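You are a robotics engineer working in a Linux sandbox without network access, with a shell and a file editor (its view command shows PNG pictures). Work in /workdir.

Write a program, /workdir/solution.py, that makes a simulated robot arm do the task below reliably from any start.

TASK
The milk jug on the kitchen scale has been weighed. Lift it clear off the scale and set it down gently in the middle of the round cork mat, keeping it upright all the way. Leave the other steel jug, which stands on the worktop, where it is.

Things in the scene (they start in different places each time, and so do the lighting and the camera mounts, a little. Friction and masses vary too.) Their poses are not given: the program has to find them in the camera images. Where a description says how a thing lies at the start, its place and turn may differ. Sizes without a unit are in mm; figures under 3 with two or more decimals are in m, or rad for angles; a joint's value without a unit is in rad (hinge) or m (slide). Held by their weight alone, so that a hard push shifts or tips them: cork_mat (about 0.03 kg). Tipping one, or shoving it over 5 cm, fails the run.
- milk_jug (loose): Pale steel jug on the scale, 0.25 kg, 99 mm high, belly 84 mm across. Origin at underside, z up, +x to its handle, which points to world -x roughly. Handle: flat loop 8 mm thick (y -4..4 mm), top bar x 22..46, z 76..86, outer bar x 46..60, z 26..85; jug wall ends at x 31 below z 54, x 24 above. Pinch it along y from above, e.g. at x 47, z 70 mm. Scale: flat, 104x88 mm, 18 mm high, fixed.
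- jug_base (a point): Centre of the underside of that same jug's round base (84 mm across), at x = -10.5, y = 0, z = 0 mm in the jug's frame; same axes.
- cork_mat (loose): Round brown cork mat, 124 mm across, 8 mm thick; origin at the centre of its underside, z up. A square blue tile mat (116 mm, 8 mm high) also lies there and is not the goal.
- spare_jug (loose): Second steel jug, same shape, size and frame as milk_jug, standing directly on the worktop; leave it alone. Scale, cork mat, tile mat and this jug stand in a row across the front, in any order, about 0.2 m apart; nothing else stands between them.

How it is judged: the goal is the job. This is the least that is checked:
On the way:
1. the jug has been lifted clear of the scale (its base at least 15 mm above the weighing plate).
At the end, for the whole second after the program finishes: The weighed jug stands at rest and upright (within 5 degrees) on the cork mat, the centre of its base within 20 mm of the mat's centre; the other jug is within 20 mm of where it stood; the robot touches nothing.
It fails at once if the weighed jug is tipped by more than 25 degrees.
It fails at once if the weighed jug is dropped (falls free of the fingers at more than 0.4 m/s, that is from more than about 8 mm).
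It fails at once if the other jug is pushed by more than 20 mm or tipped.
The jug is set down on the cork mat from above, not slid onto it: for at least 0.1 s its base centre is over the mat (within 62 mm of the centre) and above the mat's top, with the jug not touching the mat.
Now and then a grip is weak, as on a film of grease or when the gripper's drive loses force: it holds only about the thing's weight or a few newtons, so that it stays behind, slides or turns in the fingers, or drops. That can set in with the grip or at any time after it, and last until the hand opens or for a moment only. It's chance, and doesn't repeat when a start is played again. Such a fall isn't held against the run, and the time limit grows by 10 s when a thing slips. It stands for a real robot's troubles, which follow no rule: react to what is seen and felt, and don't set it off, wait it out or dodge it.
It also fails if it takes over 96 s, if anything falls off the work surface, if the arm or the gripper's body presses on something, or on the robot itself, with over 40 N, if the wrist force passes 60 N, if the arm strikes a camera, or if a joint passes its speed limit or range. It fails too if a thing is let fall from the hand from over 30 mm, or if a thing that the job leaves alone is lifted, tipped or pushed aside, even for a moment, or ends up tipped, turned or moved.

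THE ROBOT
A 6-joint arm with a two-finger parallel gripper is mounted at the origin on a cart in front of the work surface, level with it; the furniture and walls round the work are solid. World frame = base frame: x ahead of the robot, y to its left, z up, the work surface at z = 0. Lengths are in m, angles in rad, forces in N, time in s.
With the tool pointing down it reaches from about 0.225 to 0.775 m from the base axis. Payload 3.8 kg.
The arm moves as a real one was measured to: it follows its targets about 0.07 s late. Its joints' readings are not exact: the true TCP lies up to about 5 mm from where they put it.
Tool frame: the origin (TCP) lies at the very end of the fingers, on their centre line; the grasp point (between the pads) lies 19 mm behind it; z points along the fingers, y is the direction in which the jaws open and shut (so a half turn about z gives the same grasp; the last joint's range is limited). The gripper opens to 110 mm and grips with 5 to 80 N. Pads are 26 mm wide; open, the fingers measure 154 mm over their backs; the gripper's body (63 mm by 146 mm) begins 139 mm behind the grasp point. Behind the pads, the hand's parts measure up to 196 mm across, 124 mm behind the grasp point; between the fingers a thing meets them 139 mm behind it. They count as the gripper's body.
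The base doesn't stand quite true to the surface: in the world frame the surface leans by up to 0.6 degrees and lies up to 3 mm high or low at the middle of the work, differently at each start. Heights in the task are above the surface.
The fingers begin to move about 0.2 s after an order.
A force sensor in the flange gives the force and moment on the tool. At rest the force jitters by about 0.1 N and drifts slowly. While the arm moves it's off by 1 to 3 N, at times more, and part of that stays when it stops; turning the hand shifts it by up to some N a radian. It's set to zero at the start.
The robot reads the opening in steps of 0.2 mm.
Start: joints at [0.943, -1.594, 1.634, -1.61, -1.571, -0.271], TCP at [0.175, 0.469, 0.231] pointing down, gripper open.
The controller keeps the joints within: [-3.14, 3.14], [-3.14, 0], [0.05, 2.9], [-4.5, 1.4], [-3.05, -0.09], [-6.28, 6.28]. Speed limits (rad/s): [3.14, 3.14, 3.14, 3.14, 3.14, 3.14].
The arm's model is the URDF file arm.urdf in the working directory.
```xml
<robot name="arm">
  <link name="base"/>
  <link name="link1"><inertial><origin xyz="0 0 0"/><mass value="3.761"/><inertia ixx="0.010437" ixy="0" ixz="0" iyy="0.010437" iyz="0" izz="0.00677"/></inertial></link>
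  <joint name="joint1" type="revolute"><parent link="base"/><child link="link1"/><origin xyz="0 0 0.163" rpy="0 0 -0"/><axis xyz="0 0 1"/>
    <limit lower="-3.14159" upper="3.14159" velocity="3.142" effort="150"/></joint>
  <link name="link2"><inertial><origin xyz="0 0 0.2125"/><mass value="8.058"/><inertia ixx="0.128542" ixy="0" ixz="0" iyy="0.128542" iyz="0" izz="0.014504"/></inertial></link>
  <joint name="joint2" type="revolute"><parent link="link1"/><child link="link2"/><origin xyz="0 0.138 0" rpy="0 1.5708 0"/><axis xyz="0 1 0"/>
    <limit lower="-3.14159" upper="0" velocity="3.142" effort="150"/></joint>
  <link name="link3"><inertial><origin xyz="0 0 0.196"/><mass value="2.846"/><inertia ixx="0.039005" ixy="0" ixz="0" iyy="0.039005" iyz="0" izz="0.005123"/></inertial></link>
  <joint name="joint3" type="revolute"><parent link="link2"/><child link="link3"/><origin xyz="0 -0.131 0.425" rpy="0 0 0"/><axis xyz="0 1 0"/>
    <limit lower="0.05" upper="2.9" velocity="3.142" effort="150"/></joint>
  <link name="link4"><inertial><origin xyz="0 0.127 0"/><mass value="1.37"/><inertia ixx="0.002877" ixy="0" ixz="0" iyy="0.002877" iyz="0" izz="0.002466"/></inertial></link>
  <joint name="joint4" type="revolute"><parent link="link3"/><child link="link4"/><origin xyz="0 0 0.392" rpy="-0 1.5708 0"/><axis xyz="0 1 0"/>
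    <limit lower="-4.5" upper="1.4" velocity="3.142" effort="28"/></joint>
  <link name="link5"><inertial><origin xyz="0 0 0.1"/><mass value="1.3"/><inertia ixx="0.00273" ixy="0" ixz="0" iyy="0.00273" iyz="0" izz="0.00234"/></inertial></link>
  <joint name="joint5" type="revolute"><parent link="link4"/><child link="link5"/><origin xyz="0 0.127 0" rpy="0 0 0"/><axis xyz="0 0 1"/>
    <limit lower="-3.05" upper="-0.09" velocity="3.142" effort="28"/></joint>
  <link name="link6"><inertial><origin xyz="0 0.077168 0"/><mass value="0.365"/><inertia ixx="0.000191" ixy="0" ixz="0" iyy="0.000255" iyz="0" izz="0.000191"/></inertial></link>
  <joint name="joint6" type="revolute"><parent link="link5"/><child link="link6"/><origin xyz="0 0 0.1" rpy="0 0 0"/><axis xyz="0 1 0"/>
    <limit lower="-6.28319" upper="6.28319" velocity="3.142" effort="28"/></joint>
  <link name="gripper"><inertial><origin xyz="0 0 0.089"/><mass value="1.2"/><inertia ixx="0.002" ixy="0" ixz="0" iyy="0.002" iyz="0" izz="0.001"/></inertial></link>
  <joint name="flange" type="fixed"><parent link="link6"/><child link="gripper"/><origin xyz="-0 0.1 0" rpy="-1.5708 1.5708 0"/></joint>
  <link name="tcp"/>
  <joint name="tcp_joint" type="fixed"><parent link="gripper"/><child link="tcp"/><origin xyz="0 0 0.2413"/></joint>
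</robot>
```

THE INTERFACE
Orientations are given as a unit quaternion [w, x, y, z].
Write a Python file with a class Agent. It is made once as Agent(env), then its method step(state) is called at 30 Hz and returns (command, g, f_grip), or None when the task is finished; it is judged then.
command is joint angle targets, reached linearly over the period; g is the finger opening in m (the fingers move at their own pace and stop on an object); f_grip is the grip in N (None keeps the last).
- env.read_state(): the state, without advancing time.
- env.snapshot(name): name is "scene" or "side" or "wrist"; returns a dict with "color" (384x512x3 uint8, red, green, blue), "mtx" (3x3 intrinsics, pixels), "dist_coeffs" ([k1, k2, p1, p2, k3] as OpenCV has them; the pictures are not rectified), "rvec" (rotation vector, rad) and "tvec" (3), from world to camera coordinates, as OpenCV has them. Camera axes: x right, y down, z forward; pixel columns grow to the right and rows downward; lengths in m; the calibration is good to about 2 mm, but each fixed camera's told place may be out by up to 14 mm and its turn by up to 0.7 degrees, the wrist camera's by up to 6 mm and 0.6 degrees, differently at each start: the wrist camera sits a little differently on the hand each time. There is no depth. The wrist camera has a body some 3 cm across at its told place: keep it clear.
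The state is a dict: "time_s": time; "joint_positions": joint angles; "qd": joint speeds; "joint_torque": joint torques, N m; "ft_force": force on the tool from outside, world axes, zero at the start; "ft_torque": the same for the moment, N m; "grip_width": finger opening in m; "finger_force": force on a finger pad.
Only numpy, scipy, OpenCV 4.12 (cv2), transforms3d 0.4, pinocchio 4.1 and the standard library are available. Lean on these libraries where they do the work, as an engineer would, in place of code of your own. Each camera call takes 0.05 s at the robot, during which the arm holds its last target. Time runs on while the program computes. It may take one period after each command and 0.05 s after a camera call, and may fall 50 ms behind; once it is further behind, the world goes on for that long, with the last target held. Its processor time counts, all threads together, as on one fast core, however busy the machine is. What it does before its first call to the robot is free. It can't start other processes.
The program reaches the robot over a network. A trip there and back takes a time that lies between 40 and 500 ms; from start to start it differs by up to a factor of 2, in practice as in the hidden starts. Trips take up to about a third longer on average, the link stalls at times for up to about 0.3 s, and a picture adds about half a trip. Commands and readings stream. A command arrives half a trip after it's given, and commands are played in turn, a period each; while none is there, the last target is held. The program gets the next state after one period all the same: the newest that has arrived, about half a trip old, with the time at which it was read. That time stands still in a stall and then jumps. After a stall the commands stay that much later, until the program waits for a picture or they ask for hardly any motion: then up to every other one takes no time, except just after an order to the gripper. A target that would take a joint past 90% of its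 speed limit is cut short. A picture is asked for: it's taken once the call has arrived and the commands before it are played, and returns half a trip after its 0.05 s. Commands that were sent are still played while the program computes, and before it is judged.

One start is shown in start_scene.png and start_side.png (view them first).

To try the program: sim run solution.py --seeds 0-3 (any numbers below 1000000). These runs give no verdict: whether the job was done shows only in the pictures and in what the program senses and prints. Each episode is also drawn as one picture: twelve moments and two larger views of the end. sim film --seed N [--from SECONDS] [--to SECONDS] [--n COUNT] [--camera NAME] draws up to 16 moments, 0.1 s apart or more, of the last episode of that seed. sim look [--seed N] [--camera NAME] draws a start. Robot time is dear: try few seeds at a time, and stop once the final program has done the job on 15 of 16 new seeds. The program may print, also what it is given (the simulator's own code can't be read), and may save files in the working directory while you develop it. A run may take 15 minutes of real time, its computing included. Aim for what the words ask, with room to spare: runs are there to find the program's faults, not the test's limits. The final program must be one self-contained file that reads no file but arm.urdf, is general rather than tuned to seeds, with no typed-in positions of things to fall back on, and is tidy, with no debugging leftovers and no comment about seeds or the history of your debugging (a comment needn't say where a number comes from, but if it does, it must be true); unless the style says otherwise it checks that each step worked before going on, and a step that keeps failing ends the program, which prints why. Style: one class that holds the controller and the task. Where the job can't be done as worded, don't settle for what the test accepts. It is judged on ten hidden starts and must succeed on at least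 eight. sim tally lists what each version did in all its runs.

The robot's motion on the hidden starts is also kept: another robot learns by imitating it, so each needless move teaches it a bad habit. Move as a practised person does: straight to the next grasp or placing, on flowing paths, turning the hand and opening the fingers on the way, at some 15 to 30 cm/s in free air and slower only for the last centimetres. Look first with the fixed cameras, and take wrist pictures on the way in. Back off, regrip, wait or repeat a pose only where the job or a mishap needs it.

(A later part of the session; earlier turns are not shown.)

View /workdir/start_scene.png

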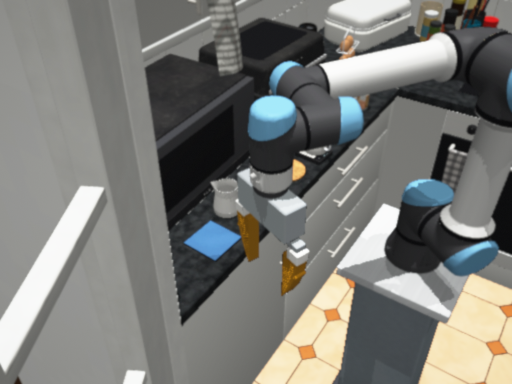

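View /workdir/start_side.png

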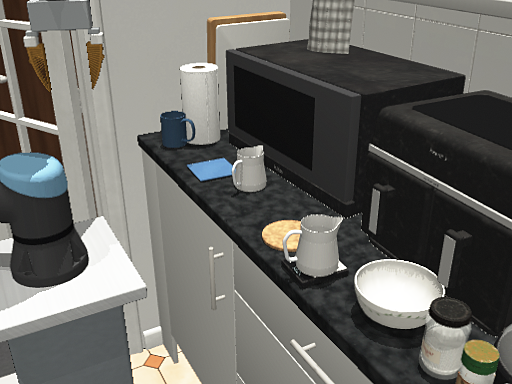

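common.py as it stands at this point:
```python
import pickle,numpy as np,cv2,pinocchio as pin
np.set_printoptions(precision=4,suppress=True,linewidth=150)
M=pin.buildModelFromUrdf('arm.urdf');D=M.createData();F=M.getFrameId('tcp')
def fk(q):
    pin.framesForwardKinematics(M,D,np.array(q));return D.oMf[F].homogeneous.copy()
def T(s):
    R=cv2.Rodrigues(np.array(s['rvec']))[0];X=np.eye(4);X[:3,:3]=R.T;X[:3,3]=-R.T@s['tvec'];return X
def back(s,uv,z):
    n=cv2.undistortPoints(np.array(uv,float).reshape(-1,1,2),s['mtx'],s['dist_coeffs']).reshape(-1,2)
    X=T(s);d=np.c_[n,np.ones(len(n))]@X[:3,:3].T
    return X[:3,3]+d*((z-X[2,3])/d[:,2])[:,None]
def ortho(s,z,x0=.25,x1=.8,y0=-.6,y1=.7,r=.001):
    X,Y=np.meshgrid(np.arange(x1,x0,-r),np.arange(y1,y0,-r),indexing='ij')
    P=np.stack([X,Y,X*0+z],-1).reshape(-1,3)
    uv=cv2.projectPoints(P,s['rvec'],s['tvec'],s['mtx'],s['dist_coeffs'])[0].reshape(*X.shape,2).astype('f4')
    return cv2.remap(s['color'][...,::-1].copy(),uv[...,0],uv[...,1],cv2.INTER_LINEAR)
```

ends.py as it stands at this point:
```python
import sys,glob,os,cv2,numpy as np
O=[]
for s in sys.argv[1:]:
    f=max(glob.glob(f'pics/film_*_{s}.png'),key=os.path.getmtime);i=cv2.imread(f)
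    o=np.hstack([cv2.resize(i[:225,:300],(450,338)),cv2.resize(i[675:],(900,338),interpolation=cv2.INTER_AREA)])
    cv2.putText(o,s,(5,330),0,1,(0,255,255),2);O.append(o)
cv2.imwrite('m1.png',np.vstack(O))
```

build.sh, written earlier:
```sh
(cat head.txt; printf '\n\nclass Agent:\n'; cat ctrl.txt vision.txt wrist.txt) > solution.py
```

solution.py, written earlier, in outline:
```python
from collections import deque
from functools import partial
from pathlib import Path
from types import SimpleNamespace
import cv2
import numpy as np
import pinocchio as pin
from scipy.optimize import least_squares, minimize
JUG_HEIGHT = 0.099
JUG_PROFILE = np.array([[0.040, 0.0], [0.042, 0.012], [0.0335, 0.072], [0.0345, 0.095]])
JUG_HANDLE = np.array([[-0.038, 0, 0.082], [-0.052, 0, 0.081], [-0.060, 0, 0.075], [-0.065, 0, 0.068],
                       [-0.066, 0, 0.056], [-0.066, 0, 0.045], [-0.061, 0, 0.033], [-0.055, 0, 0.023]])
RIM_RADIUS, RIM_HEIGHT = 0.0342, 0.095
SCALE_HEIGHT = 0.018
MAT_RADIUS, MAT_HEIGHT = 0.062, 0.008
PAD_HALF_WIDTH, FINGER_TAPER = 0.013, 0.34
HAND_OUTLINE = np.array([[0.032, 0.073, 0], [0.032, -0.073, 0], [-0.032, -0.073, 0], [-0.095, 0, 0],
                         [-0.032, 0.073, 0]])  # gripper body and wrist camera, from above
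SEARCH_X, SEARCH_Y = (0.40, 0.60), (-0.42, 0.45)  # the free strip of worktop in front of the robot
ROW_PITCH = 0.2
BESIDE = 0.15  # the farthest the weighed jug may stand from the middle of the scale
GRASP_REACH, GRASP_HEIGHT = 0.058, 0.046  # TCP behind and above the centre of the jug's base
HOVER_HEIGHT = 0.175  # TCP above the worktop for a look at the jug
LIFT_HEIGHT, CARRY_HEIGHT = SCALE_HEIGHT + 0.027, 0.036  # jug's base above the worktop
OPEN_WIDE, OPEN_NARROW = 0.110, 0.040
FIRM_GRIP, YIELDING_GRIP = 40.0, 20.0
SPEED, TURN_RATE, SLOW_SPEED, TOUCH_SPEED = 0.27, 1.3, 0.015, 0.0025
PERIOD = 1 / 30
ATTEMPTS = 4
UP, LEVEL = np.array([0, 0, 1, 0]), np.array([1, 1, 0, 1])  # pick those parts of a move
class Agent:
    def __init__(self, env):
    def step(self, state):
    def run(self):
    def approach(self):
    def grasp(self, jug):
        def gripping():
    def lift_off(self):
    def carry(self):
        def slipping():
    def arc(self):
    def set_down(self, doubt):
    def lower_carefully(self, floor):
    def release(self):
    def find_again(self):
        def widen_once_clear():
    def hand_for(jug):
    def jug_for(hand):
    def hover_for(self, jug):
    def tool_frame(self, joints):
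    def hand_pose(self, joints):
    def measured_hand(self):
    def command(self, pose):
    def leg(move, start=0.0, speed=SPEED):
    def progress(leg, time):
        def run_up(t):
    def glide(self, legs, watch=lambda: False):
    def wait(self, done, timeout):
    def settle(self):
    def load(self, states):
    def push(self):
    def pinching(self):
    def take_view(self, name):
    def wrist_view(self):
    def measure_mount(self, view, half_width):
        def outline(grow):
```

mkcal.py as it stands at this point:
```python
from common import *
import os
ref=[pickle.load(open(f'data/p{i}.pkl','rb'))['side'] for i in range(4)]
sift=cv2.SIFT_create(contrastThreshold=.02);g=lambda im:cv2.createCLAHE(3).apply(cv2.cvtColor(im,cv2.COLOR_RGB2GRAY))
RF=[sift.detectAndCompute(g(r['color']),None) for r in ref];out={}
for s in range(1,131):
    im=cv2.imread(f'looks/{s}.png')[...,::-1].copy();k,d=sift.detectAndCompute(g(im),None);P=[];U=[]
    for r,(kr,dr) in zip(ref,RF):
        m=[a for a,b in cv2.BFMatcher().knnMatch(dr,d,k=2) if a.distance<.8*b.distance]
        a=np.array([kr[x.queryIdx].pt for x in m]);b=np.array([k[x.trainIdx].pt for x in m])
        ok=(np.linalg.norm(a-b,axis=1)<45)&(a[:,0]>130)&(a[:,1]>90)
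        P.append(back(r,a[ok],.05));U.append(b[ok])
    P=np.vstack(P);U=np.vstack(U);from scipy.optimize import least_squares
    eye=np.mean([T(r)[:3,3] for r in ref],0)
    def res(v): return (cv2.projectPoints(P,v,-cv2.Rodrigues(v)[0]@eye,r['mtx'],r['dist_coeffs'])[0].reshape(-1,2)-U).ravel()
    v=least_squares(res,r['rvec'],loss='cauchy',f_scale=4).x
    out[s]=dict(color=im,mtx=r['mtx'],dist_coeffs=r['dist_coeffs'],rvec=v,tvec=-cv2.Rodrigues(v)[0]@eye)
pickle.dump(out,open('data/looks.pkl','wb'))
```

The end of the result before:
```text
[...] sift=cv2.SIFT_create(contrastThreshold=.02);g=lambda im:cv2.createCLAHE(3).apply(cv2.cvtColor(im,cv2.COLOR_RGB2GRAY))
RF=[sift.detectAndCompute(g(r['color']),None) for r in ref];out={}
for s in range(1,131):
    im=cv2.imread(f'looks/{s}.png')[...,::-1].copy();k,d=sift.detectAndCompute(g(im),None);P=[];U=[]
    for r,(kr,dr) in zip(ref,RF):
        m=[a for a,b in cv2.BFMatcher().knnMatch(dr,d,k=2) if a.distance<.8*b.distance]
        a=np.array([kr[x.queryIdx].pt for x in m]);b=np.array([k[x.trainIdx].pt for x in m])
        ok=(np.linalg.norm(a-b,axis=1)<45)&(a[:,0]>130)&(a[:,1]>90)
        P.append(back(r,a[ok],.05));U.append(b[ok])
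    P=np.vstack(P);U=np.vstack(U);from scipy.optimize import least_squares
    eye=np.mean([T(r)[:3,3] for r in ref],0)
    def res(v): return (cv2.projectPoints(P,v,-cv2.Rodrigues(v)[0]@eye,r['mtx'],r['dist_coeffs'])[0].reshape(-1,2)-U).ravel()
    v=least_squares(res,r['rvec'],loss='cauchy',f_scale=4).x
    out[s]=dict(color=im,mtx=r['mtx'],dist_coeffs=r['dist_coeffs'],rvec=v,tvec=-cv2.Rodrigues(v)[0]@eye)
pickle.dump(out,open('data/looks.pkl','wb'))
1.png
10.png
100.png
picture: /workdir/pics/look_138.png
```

```bash
cd /workdir && for s in $(seq 300 379); do f=$(sim look --seed $s --camera side | awk '{print $2}'); cp $f looks/$s.png; done
sed 's/range(1,131)/range(300,380)/; s/looks.pkl/looks2.pkl/' mkcal.py > mkcal2.py && python mkcal2.py
cat > tside3.py <<'E'
from common import *
from solution import *
L=pickle.load(open('data/looks2.pkl','rb'));O=[];ns=0
for s,sh in L.items():
    a=Agent(SimpleNamespace(snapshot=lambda n:sh))
    o=cv2.undistort(sh['color'],sh['mtx'],sh['dist_coeffs'])[110:310,150:400,::-1].copy()
    try: mat,j,sp,sure=a.survey();ns+=sure
    except RuntimeError as e: print(s,e);O.append(o);continue
    v=a.take_view('side')
    for p,c in ((j,(0,255,0)),(sp,(0,0,255))): cv2.polylines(o,[(a.project(v,a.placed(a.rim(),p)[0])-[150,110]).astype('i4')],1,c,1)
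    cv2.circle(o,tuple(int(x) for x in a.project(v,mat)-[150,110]),2,(255,0,0),-1)
    cv2.putText(o,str(s)+('' if sure else '?')+(' off' if j[2]==0 else ''),(3,192),0,.6,(0,255,255),2);O.append(o)
print('sure',ns)
for n,k0 in (('m2',0),('m3',40)): cv2.imwrite(n+'.png',np.vstack([np.hstack(O[k:k+8]) for k in range(k0,k0+40,8)]))
E
OMP_NUM_THREADS=1 python tside3.py
```

View /workdir/m2.png

View /workdir/m3.png

```text
sure 49
```

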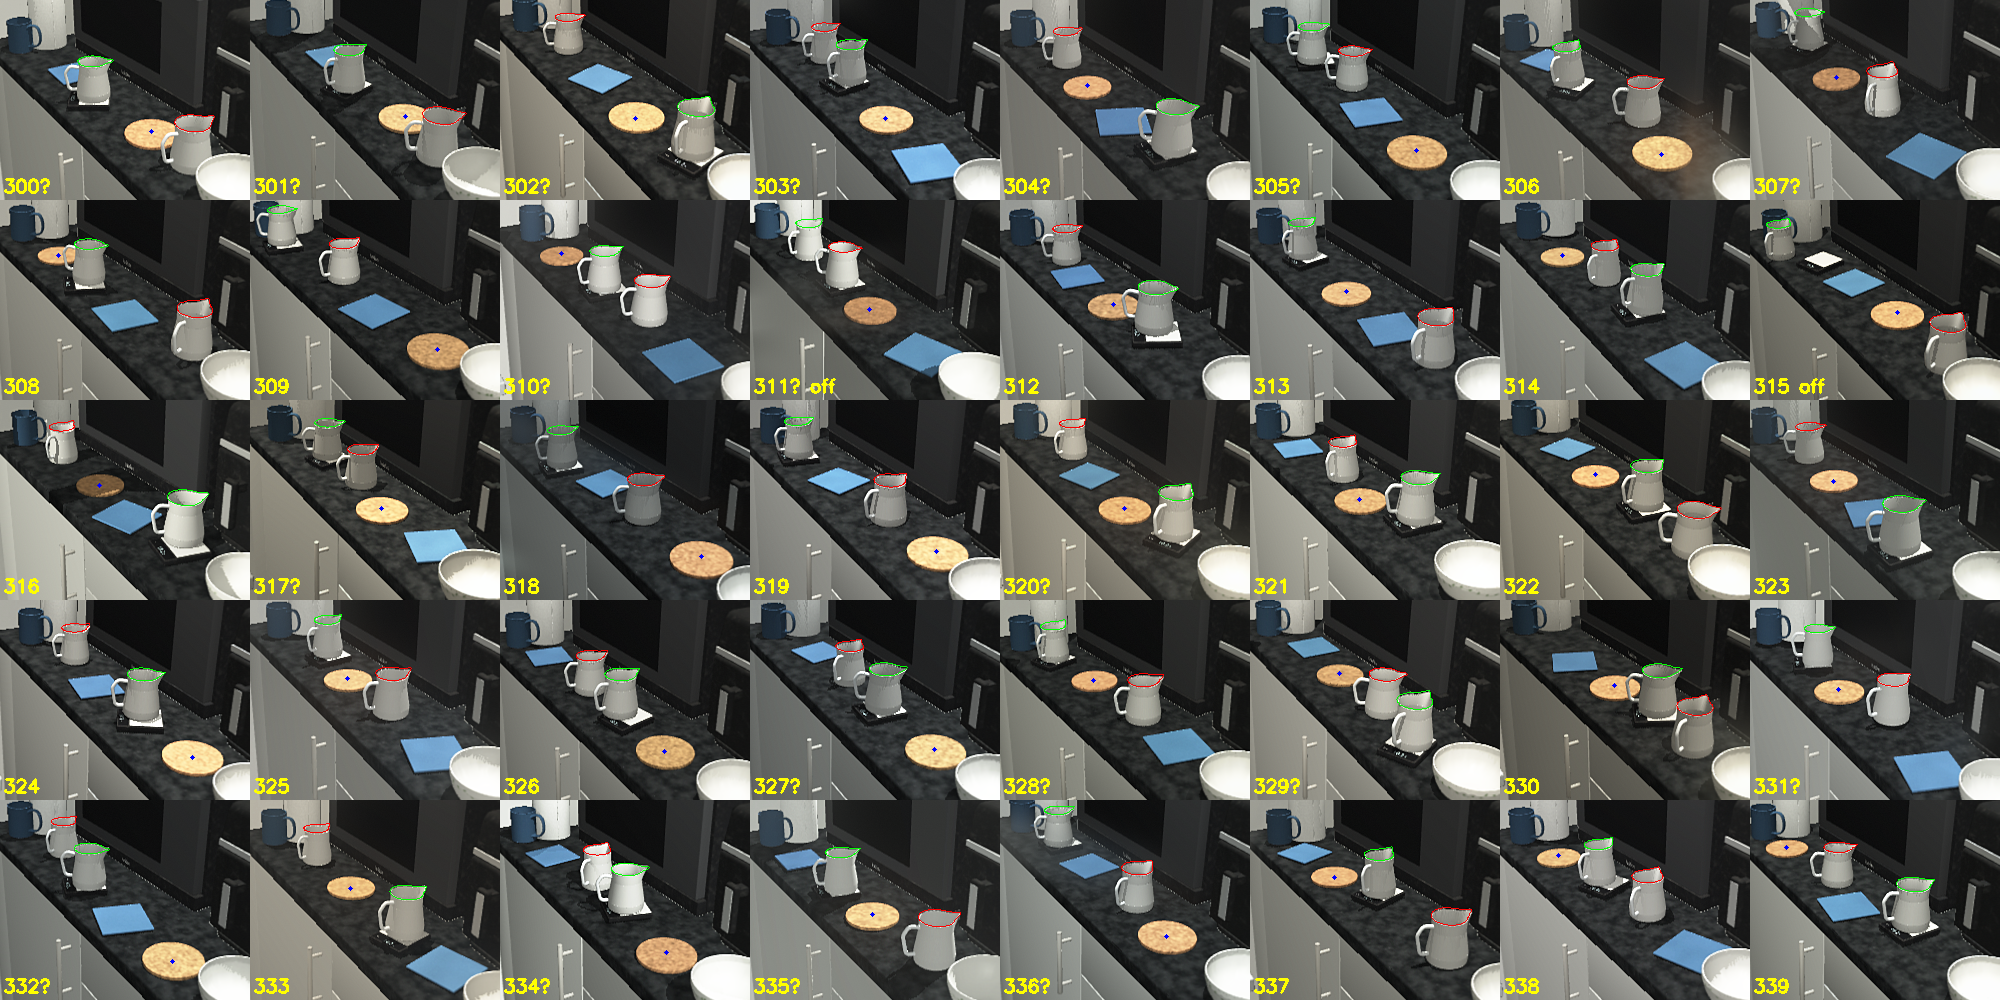

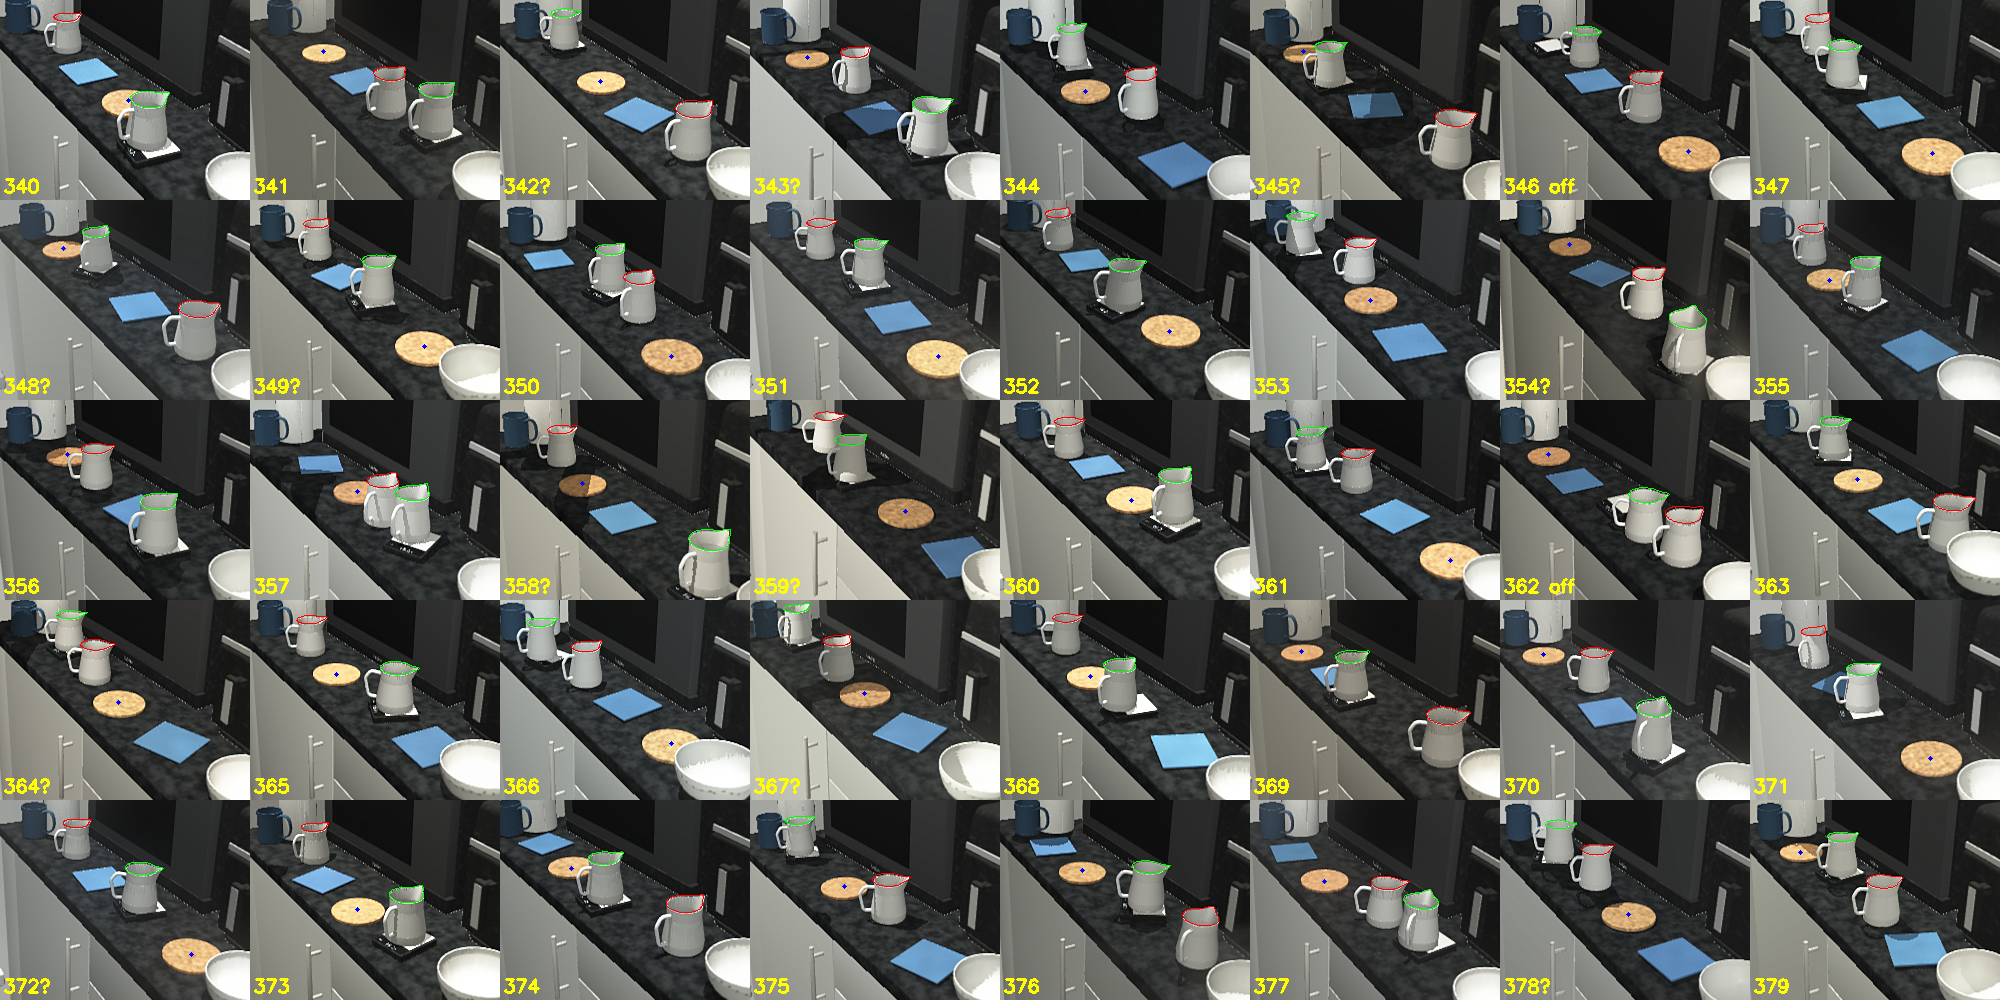

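```bash
cd /workdir && sim run solution.py --seeds 211; sim run solution.py --seeds 311; sim tally | tail -1; python ends.py 211 311; python -c "
import numpy as np;R=np.load('data/R.npy');print((R[:,5]==0).sum(),len(R))"
```

View /workdir/m1.png

```text
seed 211: ran (20.82 s, 1.16 s of it while the program computed)
  peaks (forces smoothed over 0.04 s; joint_speed as a share of its limit): {'wrist_N': 7.9, 'joint_speed': 0.56}
  printed:
    The jug stands on the cork mat, 1 mm from its centre.
seed 211 drawn, picture: /workdir/pics/film_73_211.png
1 run
seed 311: ran (16.67 s, 0.58 s of it while the program computed)
  peaks (forces smoothed over 0.04 s; joint_speed as a share of its limit): {'wrist_N': 18.2, 'joint_speed': 0.48}
  printed:
    The jug stands on the cork mat, 1 mm from its centre.
seed 311 drawn, picture: /workdir/pics/film_74_311.png
1 run
version 30, solution.py as it stands: 2 runs, on seeds 211,311; peak wrist force 18 N, highest fall 0 mm, largest shift of a thing to be left alone 0 mm
18 130
```

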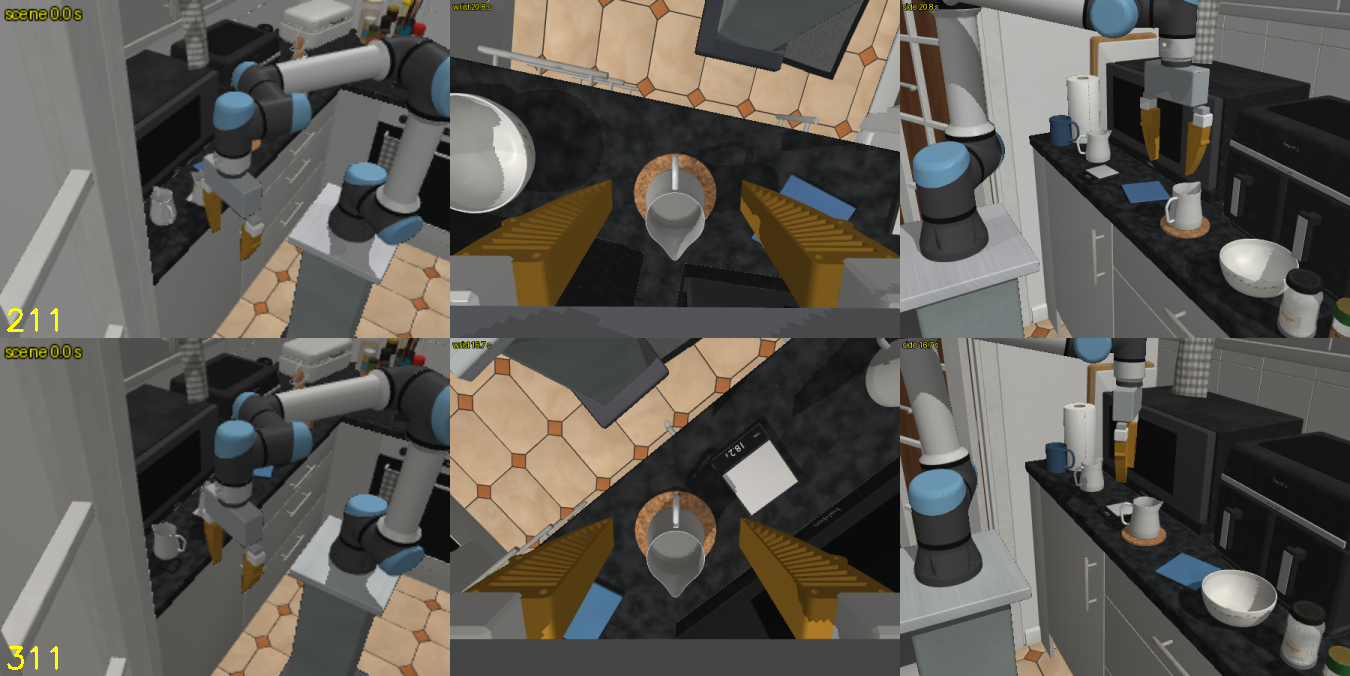

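```bash
cd /workdir && sim run solution.py --seeds 212-215 | grep -v drawn; sim tally | tail -1; python ends.py 212 213 214 215
```

View /workdir/m1.png

```text
seed 212: ran (16.09 s, 0.57 s of it while the program computed)
  peaks (forces smoothed over 0.04 s; joint_speed as a share of its limit): {'wrist_N': 11.02, 'joint_speed': 0.53}
  printed:
    The jug stands on the cork mat, 0 mm from its centre.
seed 213: ran (15.15 s, 0.45 s of it while the program computed)
  peaks (forces smoothed over 0.04 s; joint_speed as a share of its limit): {'wrist_N': 11.35, 'joint_speed': 0.58}
  printed:
    The jug stands on the cork mat, 1 mm from its centre.
seed 214: ran (20.12 s, 0.57 s of it while the program computed)
  peaks (forces smoothed over 0.04 s; joint_speed as a share of its limit): {'wrist_N': 7.12, 'joint_speed': 0.55}
  printed:
    The jug stands on the cork mat, 1 mm from its centre.
seed 215: ran (19.63 s, 0.76 s of it while the program computed)
  peaks (forces smoothed over 0.04 s; joint_speed as a share of its limit): {'wrist_N': 15.5, 'joint_speed': 0.55}
  printed:
    The jug stands on the cork mat, 1 mm from its centre.
4 run
version 30, solution.py as it stands: 6 runs, on seeds 211-215,311; peak wrist force 18 N, highest fall 0 mm, largest shift of a thing to be left alone 0 mm
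```

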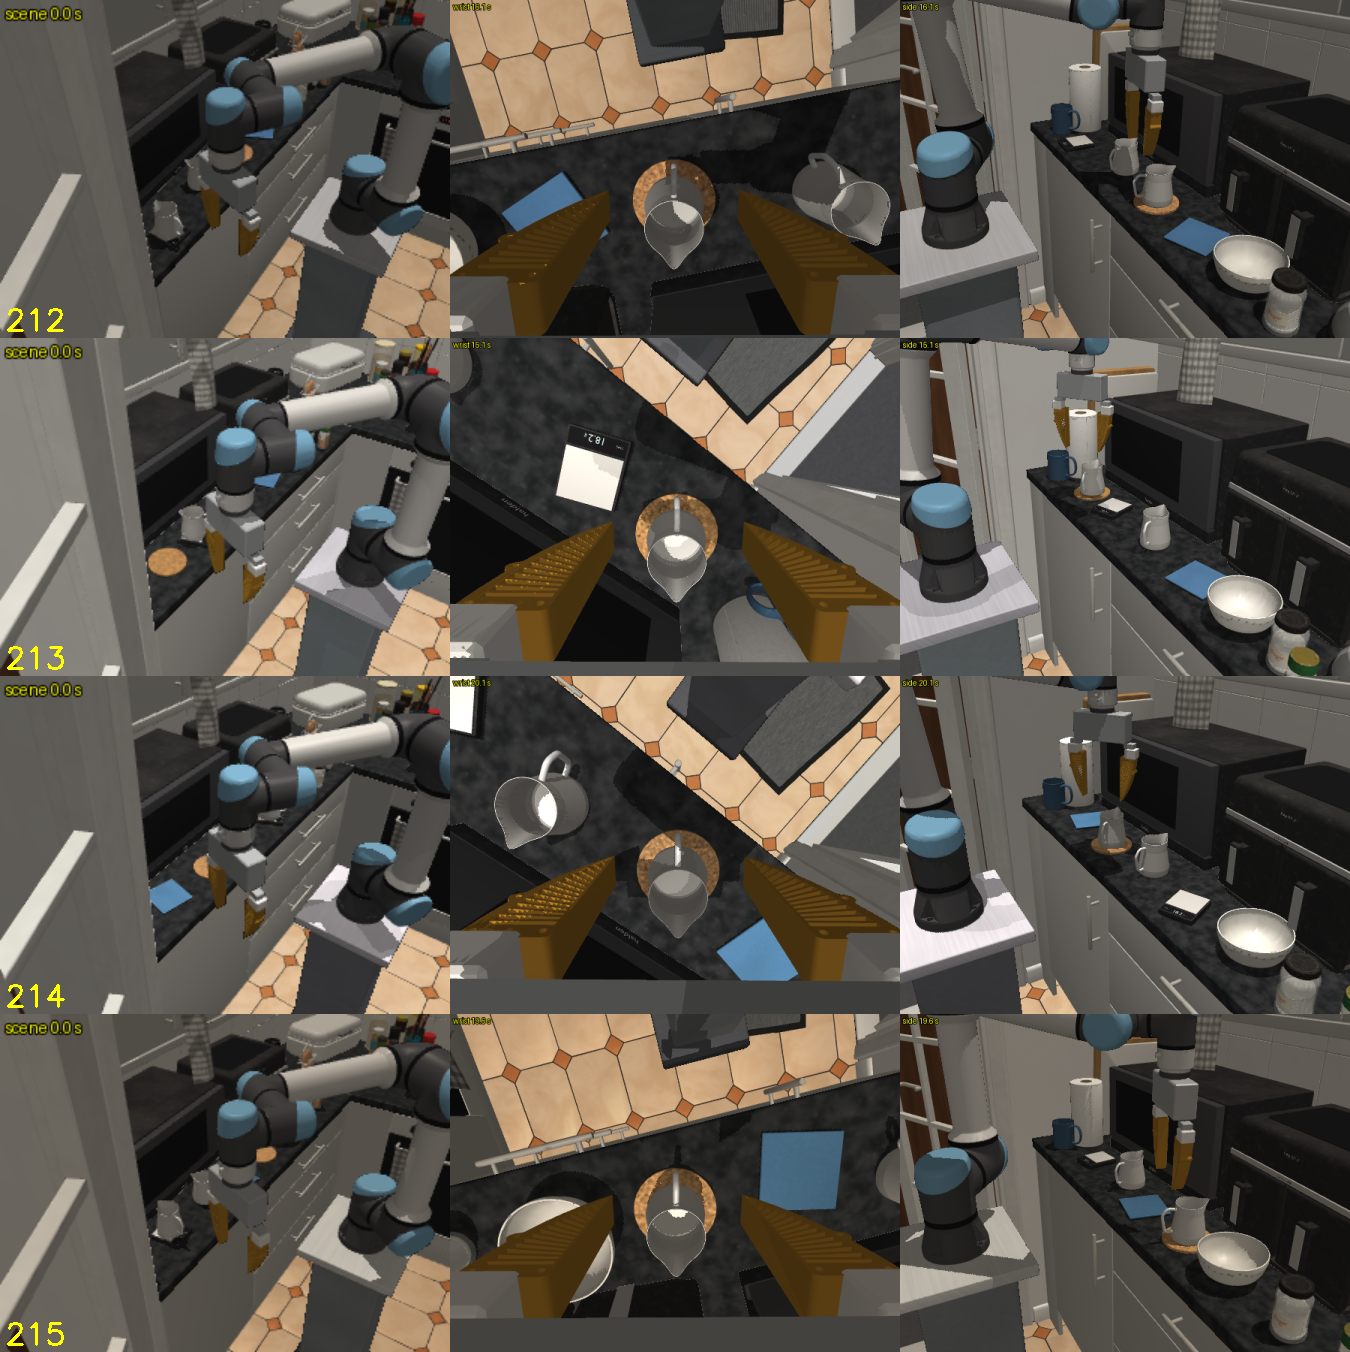

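```bash
cd /workdir && sim run solution.py --seeds 216-219 | grep -v drawn; sim tally | tail -1; python ends.py 216 217 218 219
```

View /workdir/m1.png

```text
seed 216: ran (21.41 s, 0.81 s of it while the program computed)
  peaks (forces smoothed over 0.04 s; joint_speed as a share of its limit): {'wrist_N': 9.77, 'joint_speed': 0.44}
  printed:
    The jug stands on the cork mat, 1 mm from its centre.
seed 217: ran (18.15 s, 0.59 s of it while the program computed)
  peaks (forces smoothed over 0.04 s; joint_speed as a share of its limit): {'wrist_N': 17.11, 'joint_speed': 0.58}
  printed:
    The jug stands on the cork mat, 1 mm from its centre.
seed 218: ran (19.27 s, 0.64 s of it while the program computed)
  peaks (forces smoothed over 0.04 s; joint_speed as a share of its limit): {'wrist_N': 14.04, 'joint_speed': 0.46}
  printed:
    The jug stands on the cork mat, 1 mm from its centre.
seed 219: ran (19.39 s, 0.71 s of it while the program computed)
  peaks (forces smoothed over 0.04 s; joint_speed as a share of its limit): {'wrist_N': 17.05, 'joint_speed': 0.53}
  printed:
    The jug stands on the cork mat, 0 mm from its centre.
4 run
version 30, solution.py as it stands: 10 runs, on seeds 211-219,311; peak wrist force 18 N, highest fall 0 mm, largest shift of a thing to be left alone 0 mm
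```

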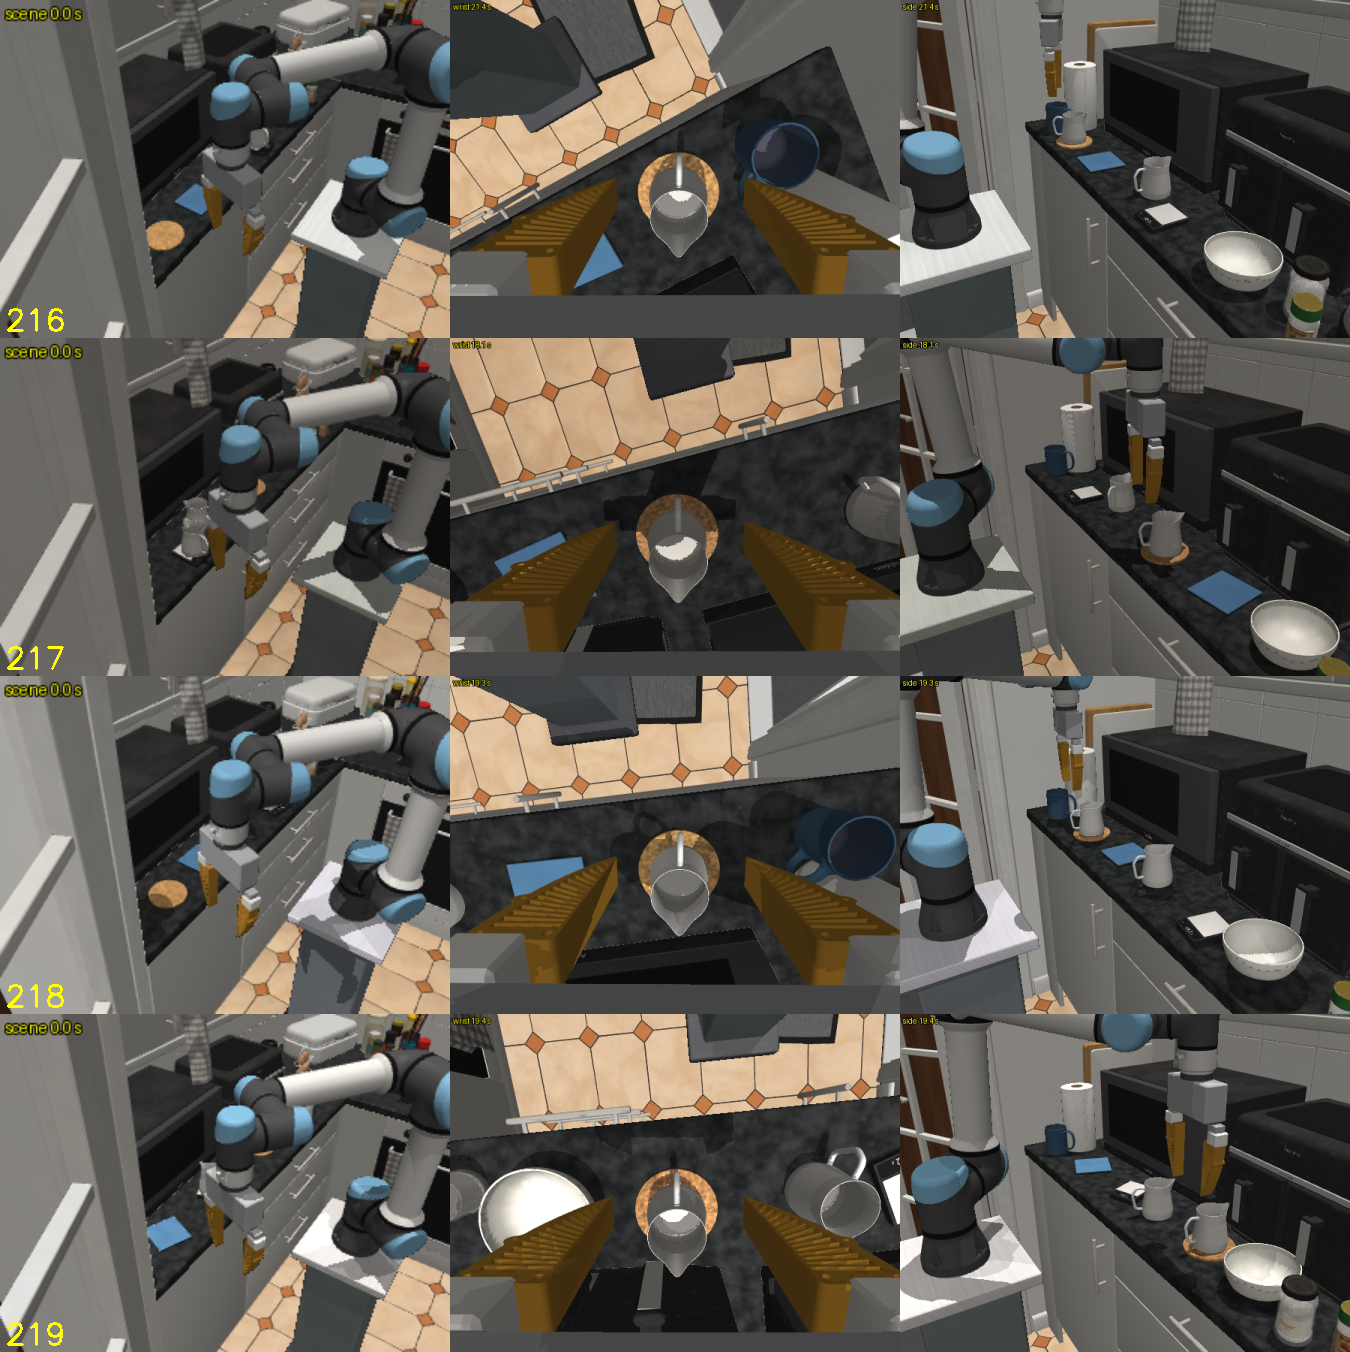

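```bash
cd /workdir && sim run solution.py --seeds 220-223 | grep -v drawn; sim tally | tail -1; python ends.py 220 221 222 223
```

View /workdir/m1.png

```text
seed 220: ran (16.49 s, 0.55 s of it while the program computed)
  peaks (forces smoothed over 0.04 s; joint_speed as a share of its limit): {'wrist_N': 10.53, 'joint_speed': 0.53}
  printed:
    The jug stands on the cork mat, 1 mm from its centre.
seed 221: ran (17.29 s, 0.53 s of it while the program computed)
  peaks (forces smoothed over 0.04 s; joint_speed as a share of its limit): {'wrist_N': 18.16, 'joint_speed': 0.53}
  printed:
    The jug stands on the cork mat, 1 mm from its centre.
seed 222: ran (15.59 s, 0.32 s of it while the program computed)
  peaks (forces smoothed over 0.04 s; joint_speed as a share of its limit): {'wrist_N': 13.02, 'joint_speed': 0.62}
  printed:
    The jug stands on the cork mat, 1 mm from its centre.
seed 223: ran (15.22 s, 1.02 s of it while the program computed)
  peaks (forces smoothed over 0.04 s; joint_speed as a share of its limit): {'wrist_N': 14.3, 'joint_speed': 0.59}
  printed:
    The jug stands on the cork mat, 0 mm from its centre.
4 run
version 30, solution.py as it stands: 14 runs, on seeds 211-223,311; peak wrist force 18 N, highest fall 0 mm, largest shift of a thing to be left alone 0 mm
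```

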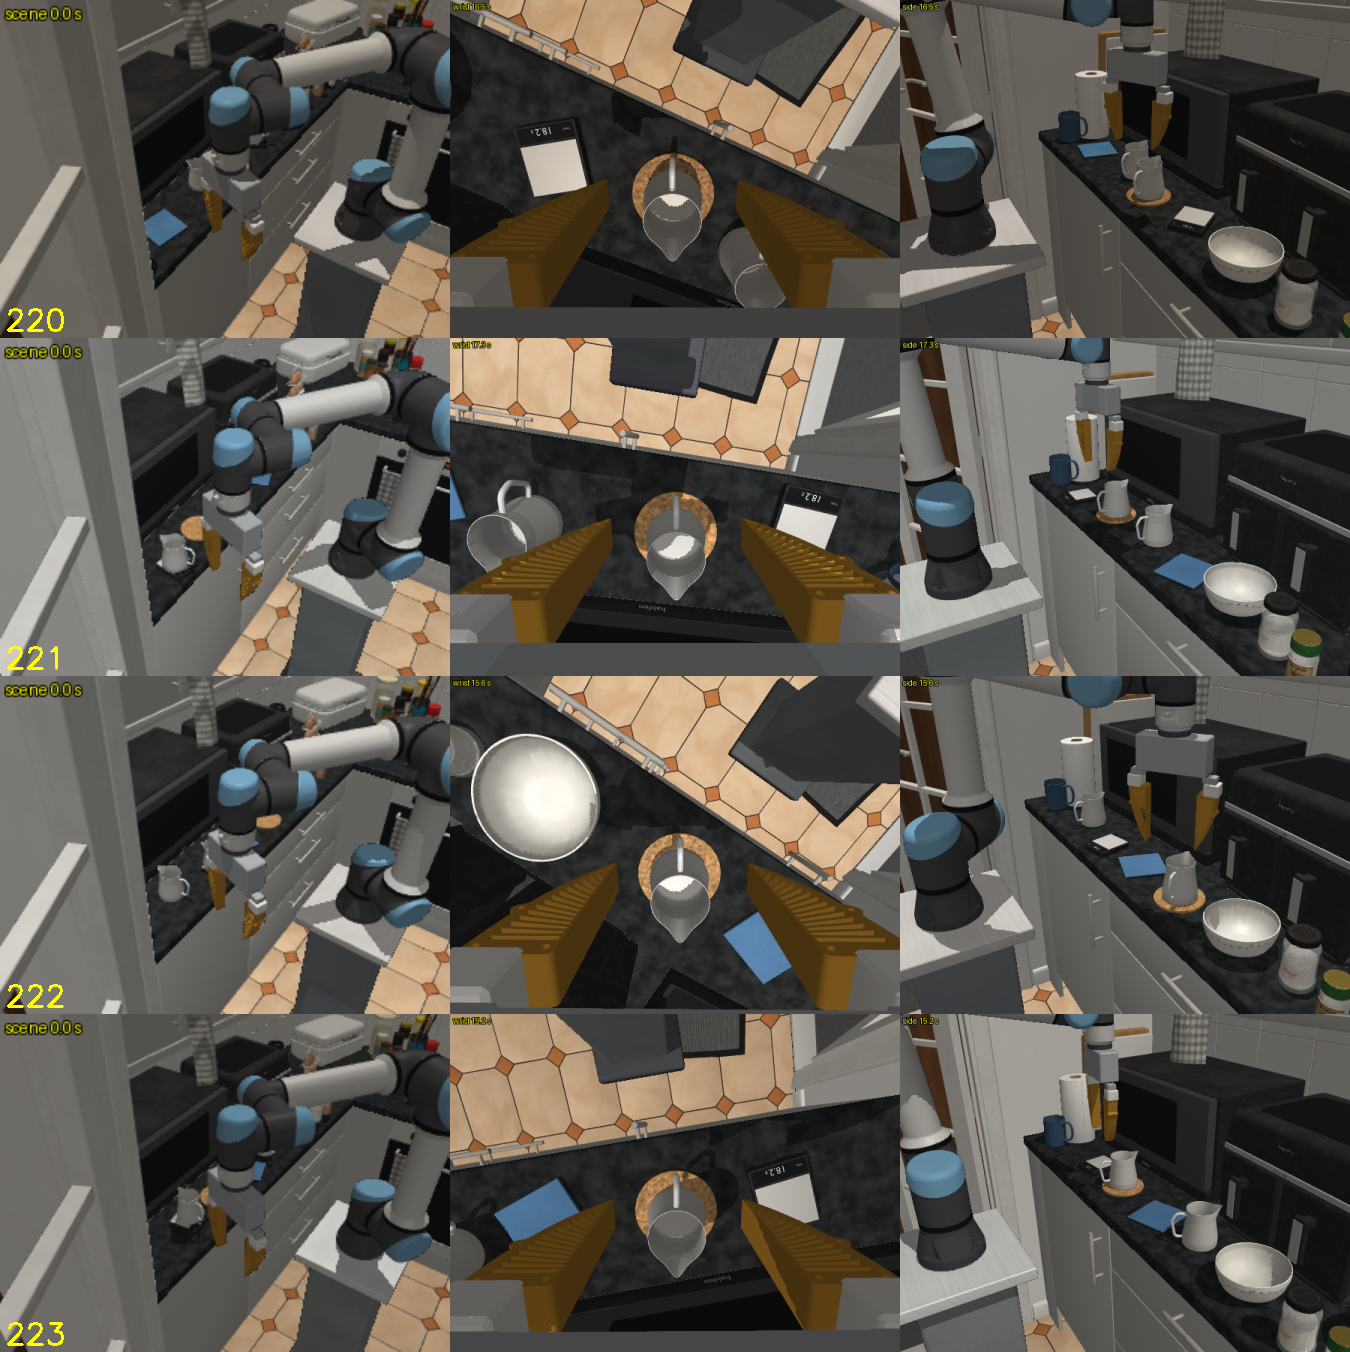

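```bash
cd /workdir && sim run solution.py --seeds 224-227 | grep -v drawn; sim tally | tail -6; python ends.py 224 225 226 227
```

View /workdir/m1.png

```text
seed 224: ran (19.59 s, 0.57 s of it while the program computed)
  peaks (forces smoothed over 0.04 s; joint_speed as a share of its limit): {'wrist_N': 13.05, 'joint_speed': 0.47}
  printed:
    The jug stands on the cork mat, 1 mm from its centre.
seed 225: ran (17.18 s, 0.55 s of it while the program computed)
  peaks (forces smoothed over 0.04 s; joint_speed as a share of its limit): {'wrist_N': 16.27, 'joint_speed': 0.58}
  printed:
    The jug stands on the cork mat, 2 mm from its centre.
seed 226: ran (18.57 s, 0.57 s of it while the program computed)
  peaks (forces smoothed over 0.04 s; joint_speed as a share of its limit): {'wrist_N': 17.38, 'joint_speed': 0.52}
  printed:
    The jug stands on the cork mat, 1 mm from its centre.
seed 227: ran (19.32 s, 0.67 s of it while the program computed)
  peaks (forces smoothed over 0.04 s; joint_speed as a share of its limit): {'wrist_N': 8.11, 'joint_speed': 0.43}
  printed:
    The jug stands on the cork mat, 1 mm from its centre.
4 run
version 25, inj.py: 1 runs, on seeds 3; peak wrist force 12 N, highest fall 1 mm, largest shift of a thing to be left alone 0 mm
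version 26, solution.py: 8 runs, on seeds 200-207; peak wrist force 19 N, highest fall 0 mm, largest shift of a thing to be left alone 0 mm
version 27, dev.py: 1 runs, on seeds 204; peak wrist force 18 N, highest fall 0 mm, largest shift of a thing to be left alone 0 mm
version 28, solution.py: 5 runs, on seeds 204,208-211; peak wrist force 17 N, highest fall 69 mm, largest shift of a thing to be left alone 504 mm
version 29, dev.py: 3 runs, on seeds 208-209,211; peak wrist force 17 N, highest fall 0 mm, largest shift of a thing to be left alone 0 mm
version 30, solution.py as it stands: 18 runs, on seeds 211-227,311; peak wrist force 18 N, highest fall 0 mm, largest shift of a thing to be left alone 0 mm
```

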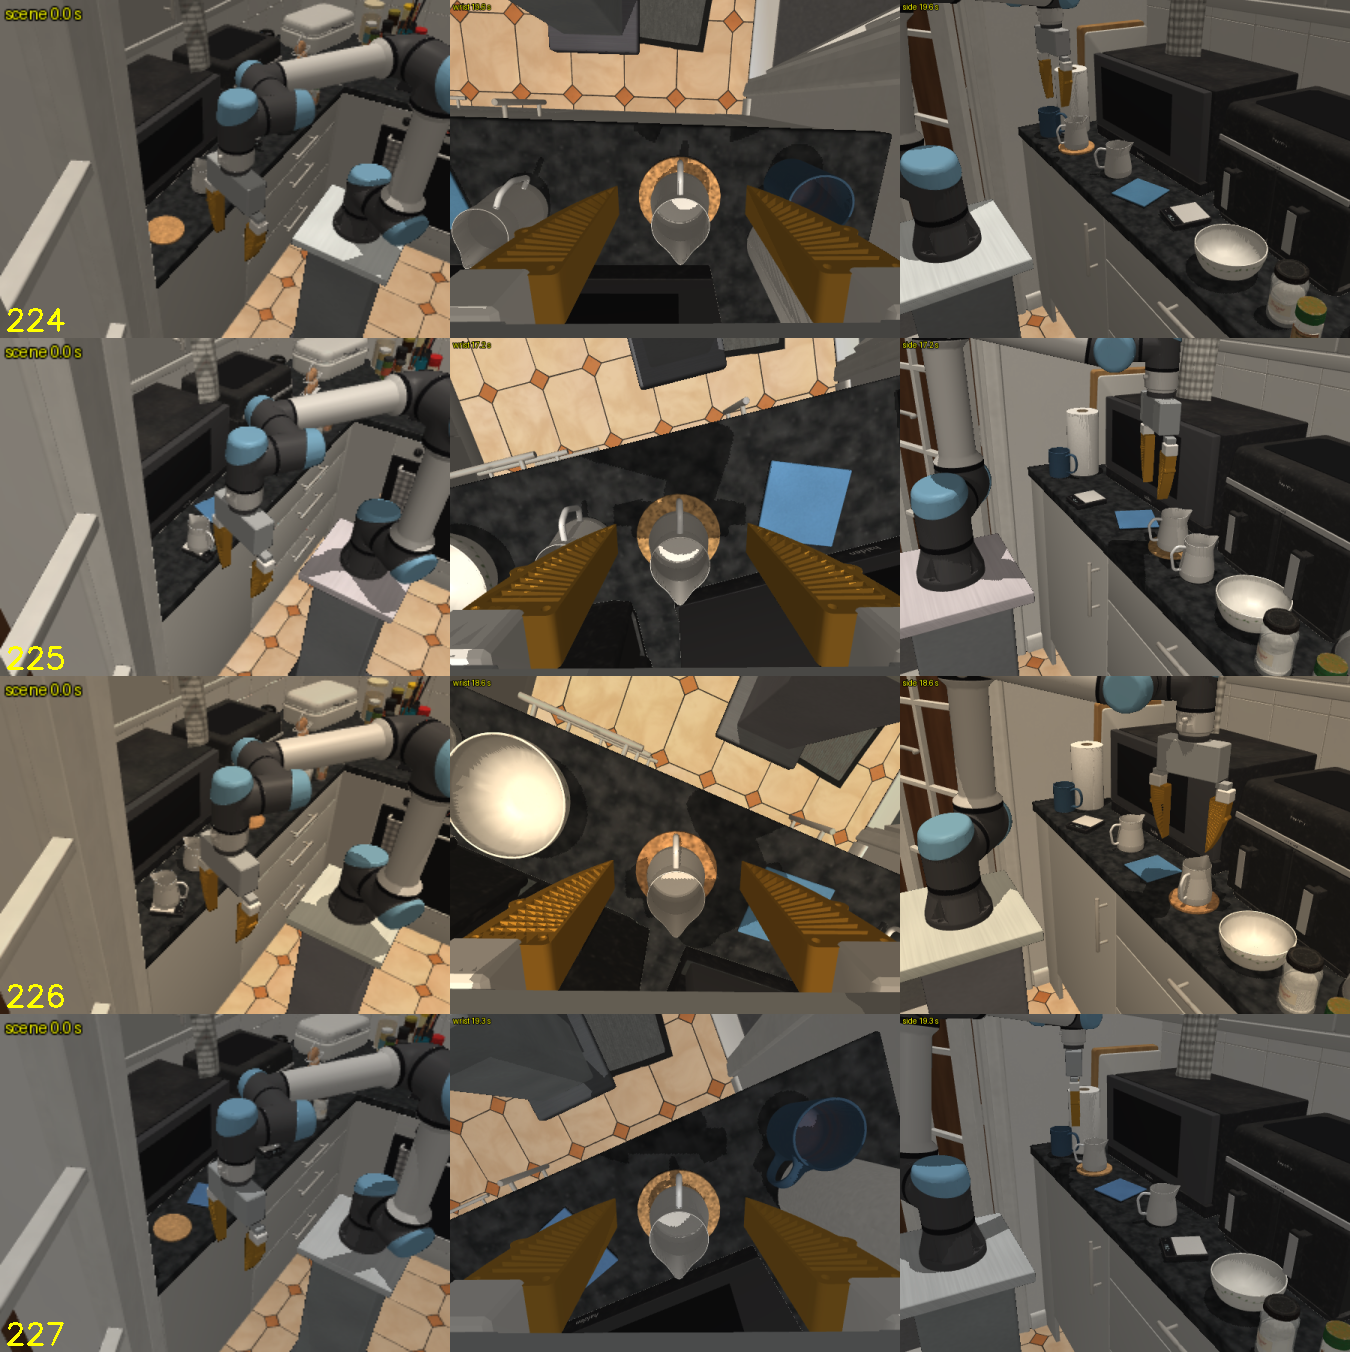

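```bash
cd /workdir && rm -f build.sh head.txt ctrl.txt vision.txt wrist.txt; awk 'length>120' solution.py | wc -l; grep -n -i -E "seed|debug|pickle|open\(|todo" solution.py; grep -n "^class\|^def \|^import\|^from" solution.py; wc -l solution.py; sim tally | tail -1
```

```text
0
11:from collections import deque
12:from functools import partial
13:from pathlib import Path
14:from types import SimpleNamespace
16:import cv2
17:import numpy as np
18:import pinocchio as pin
19:from scipy.optimize import least_squares, minimize
51:class Agent:
732 solution.py
version 30, solution.py as it stands: 18 runs, on seeds 211-227,311; peak wrist force 18 N, highest fall 0 mm, largest shift of a thing to be left alone 0 mm
```

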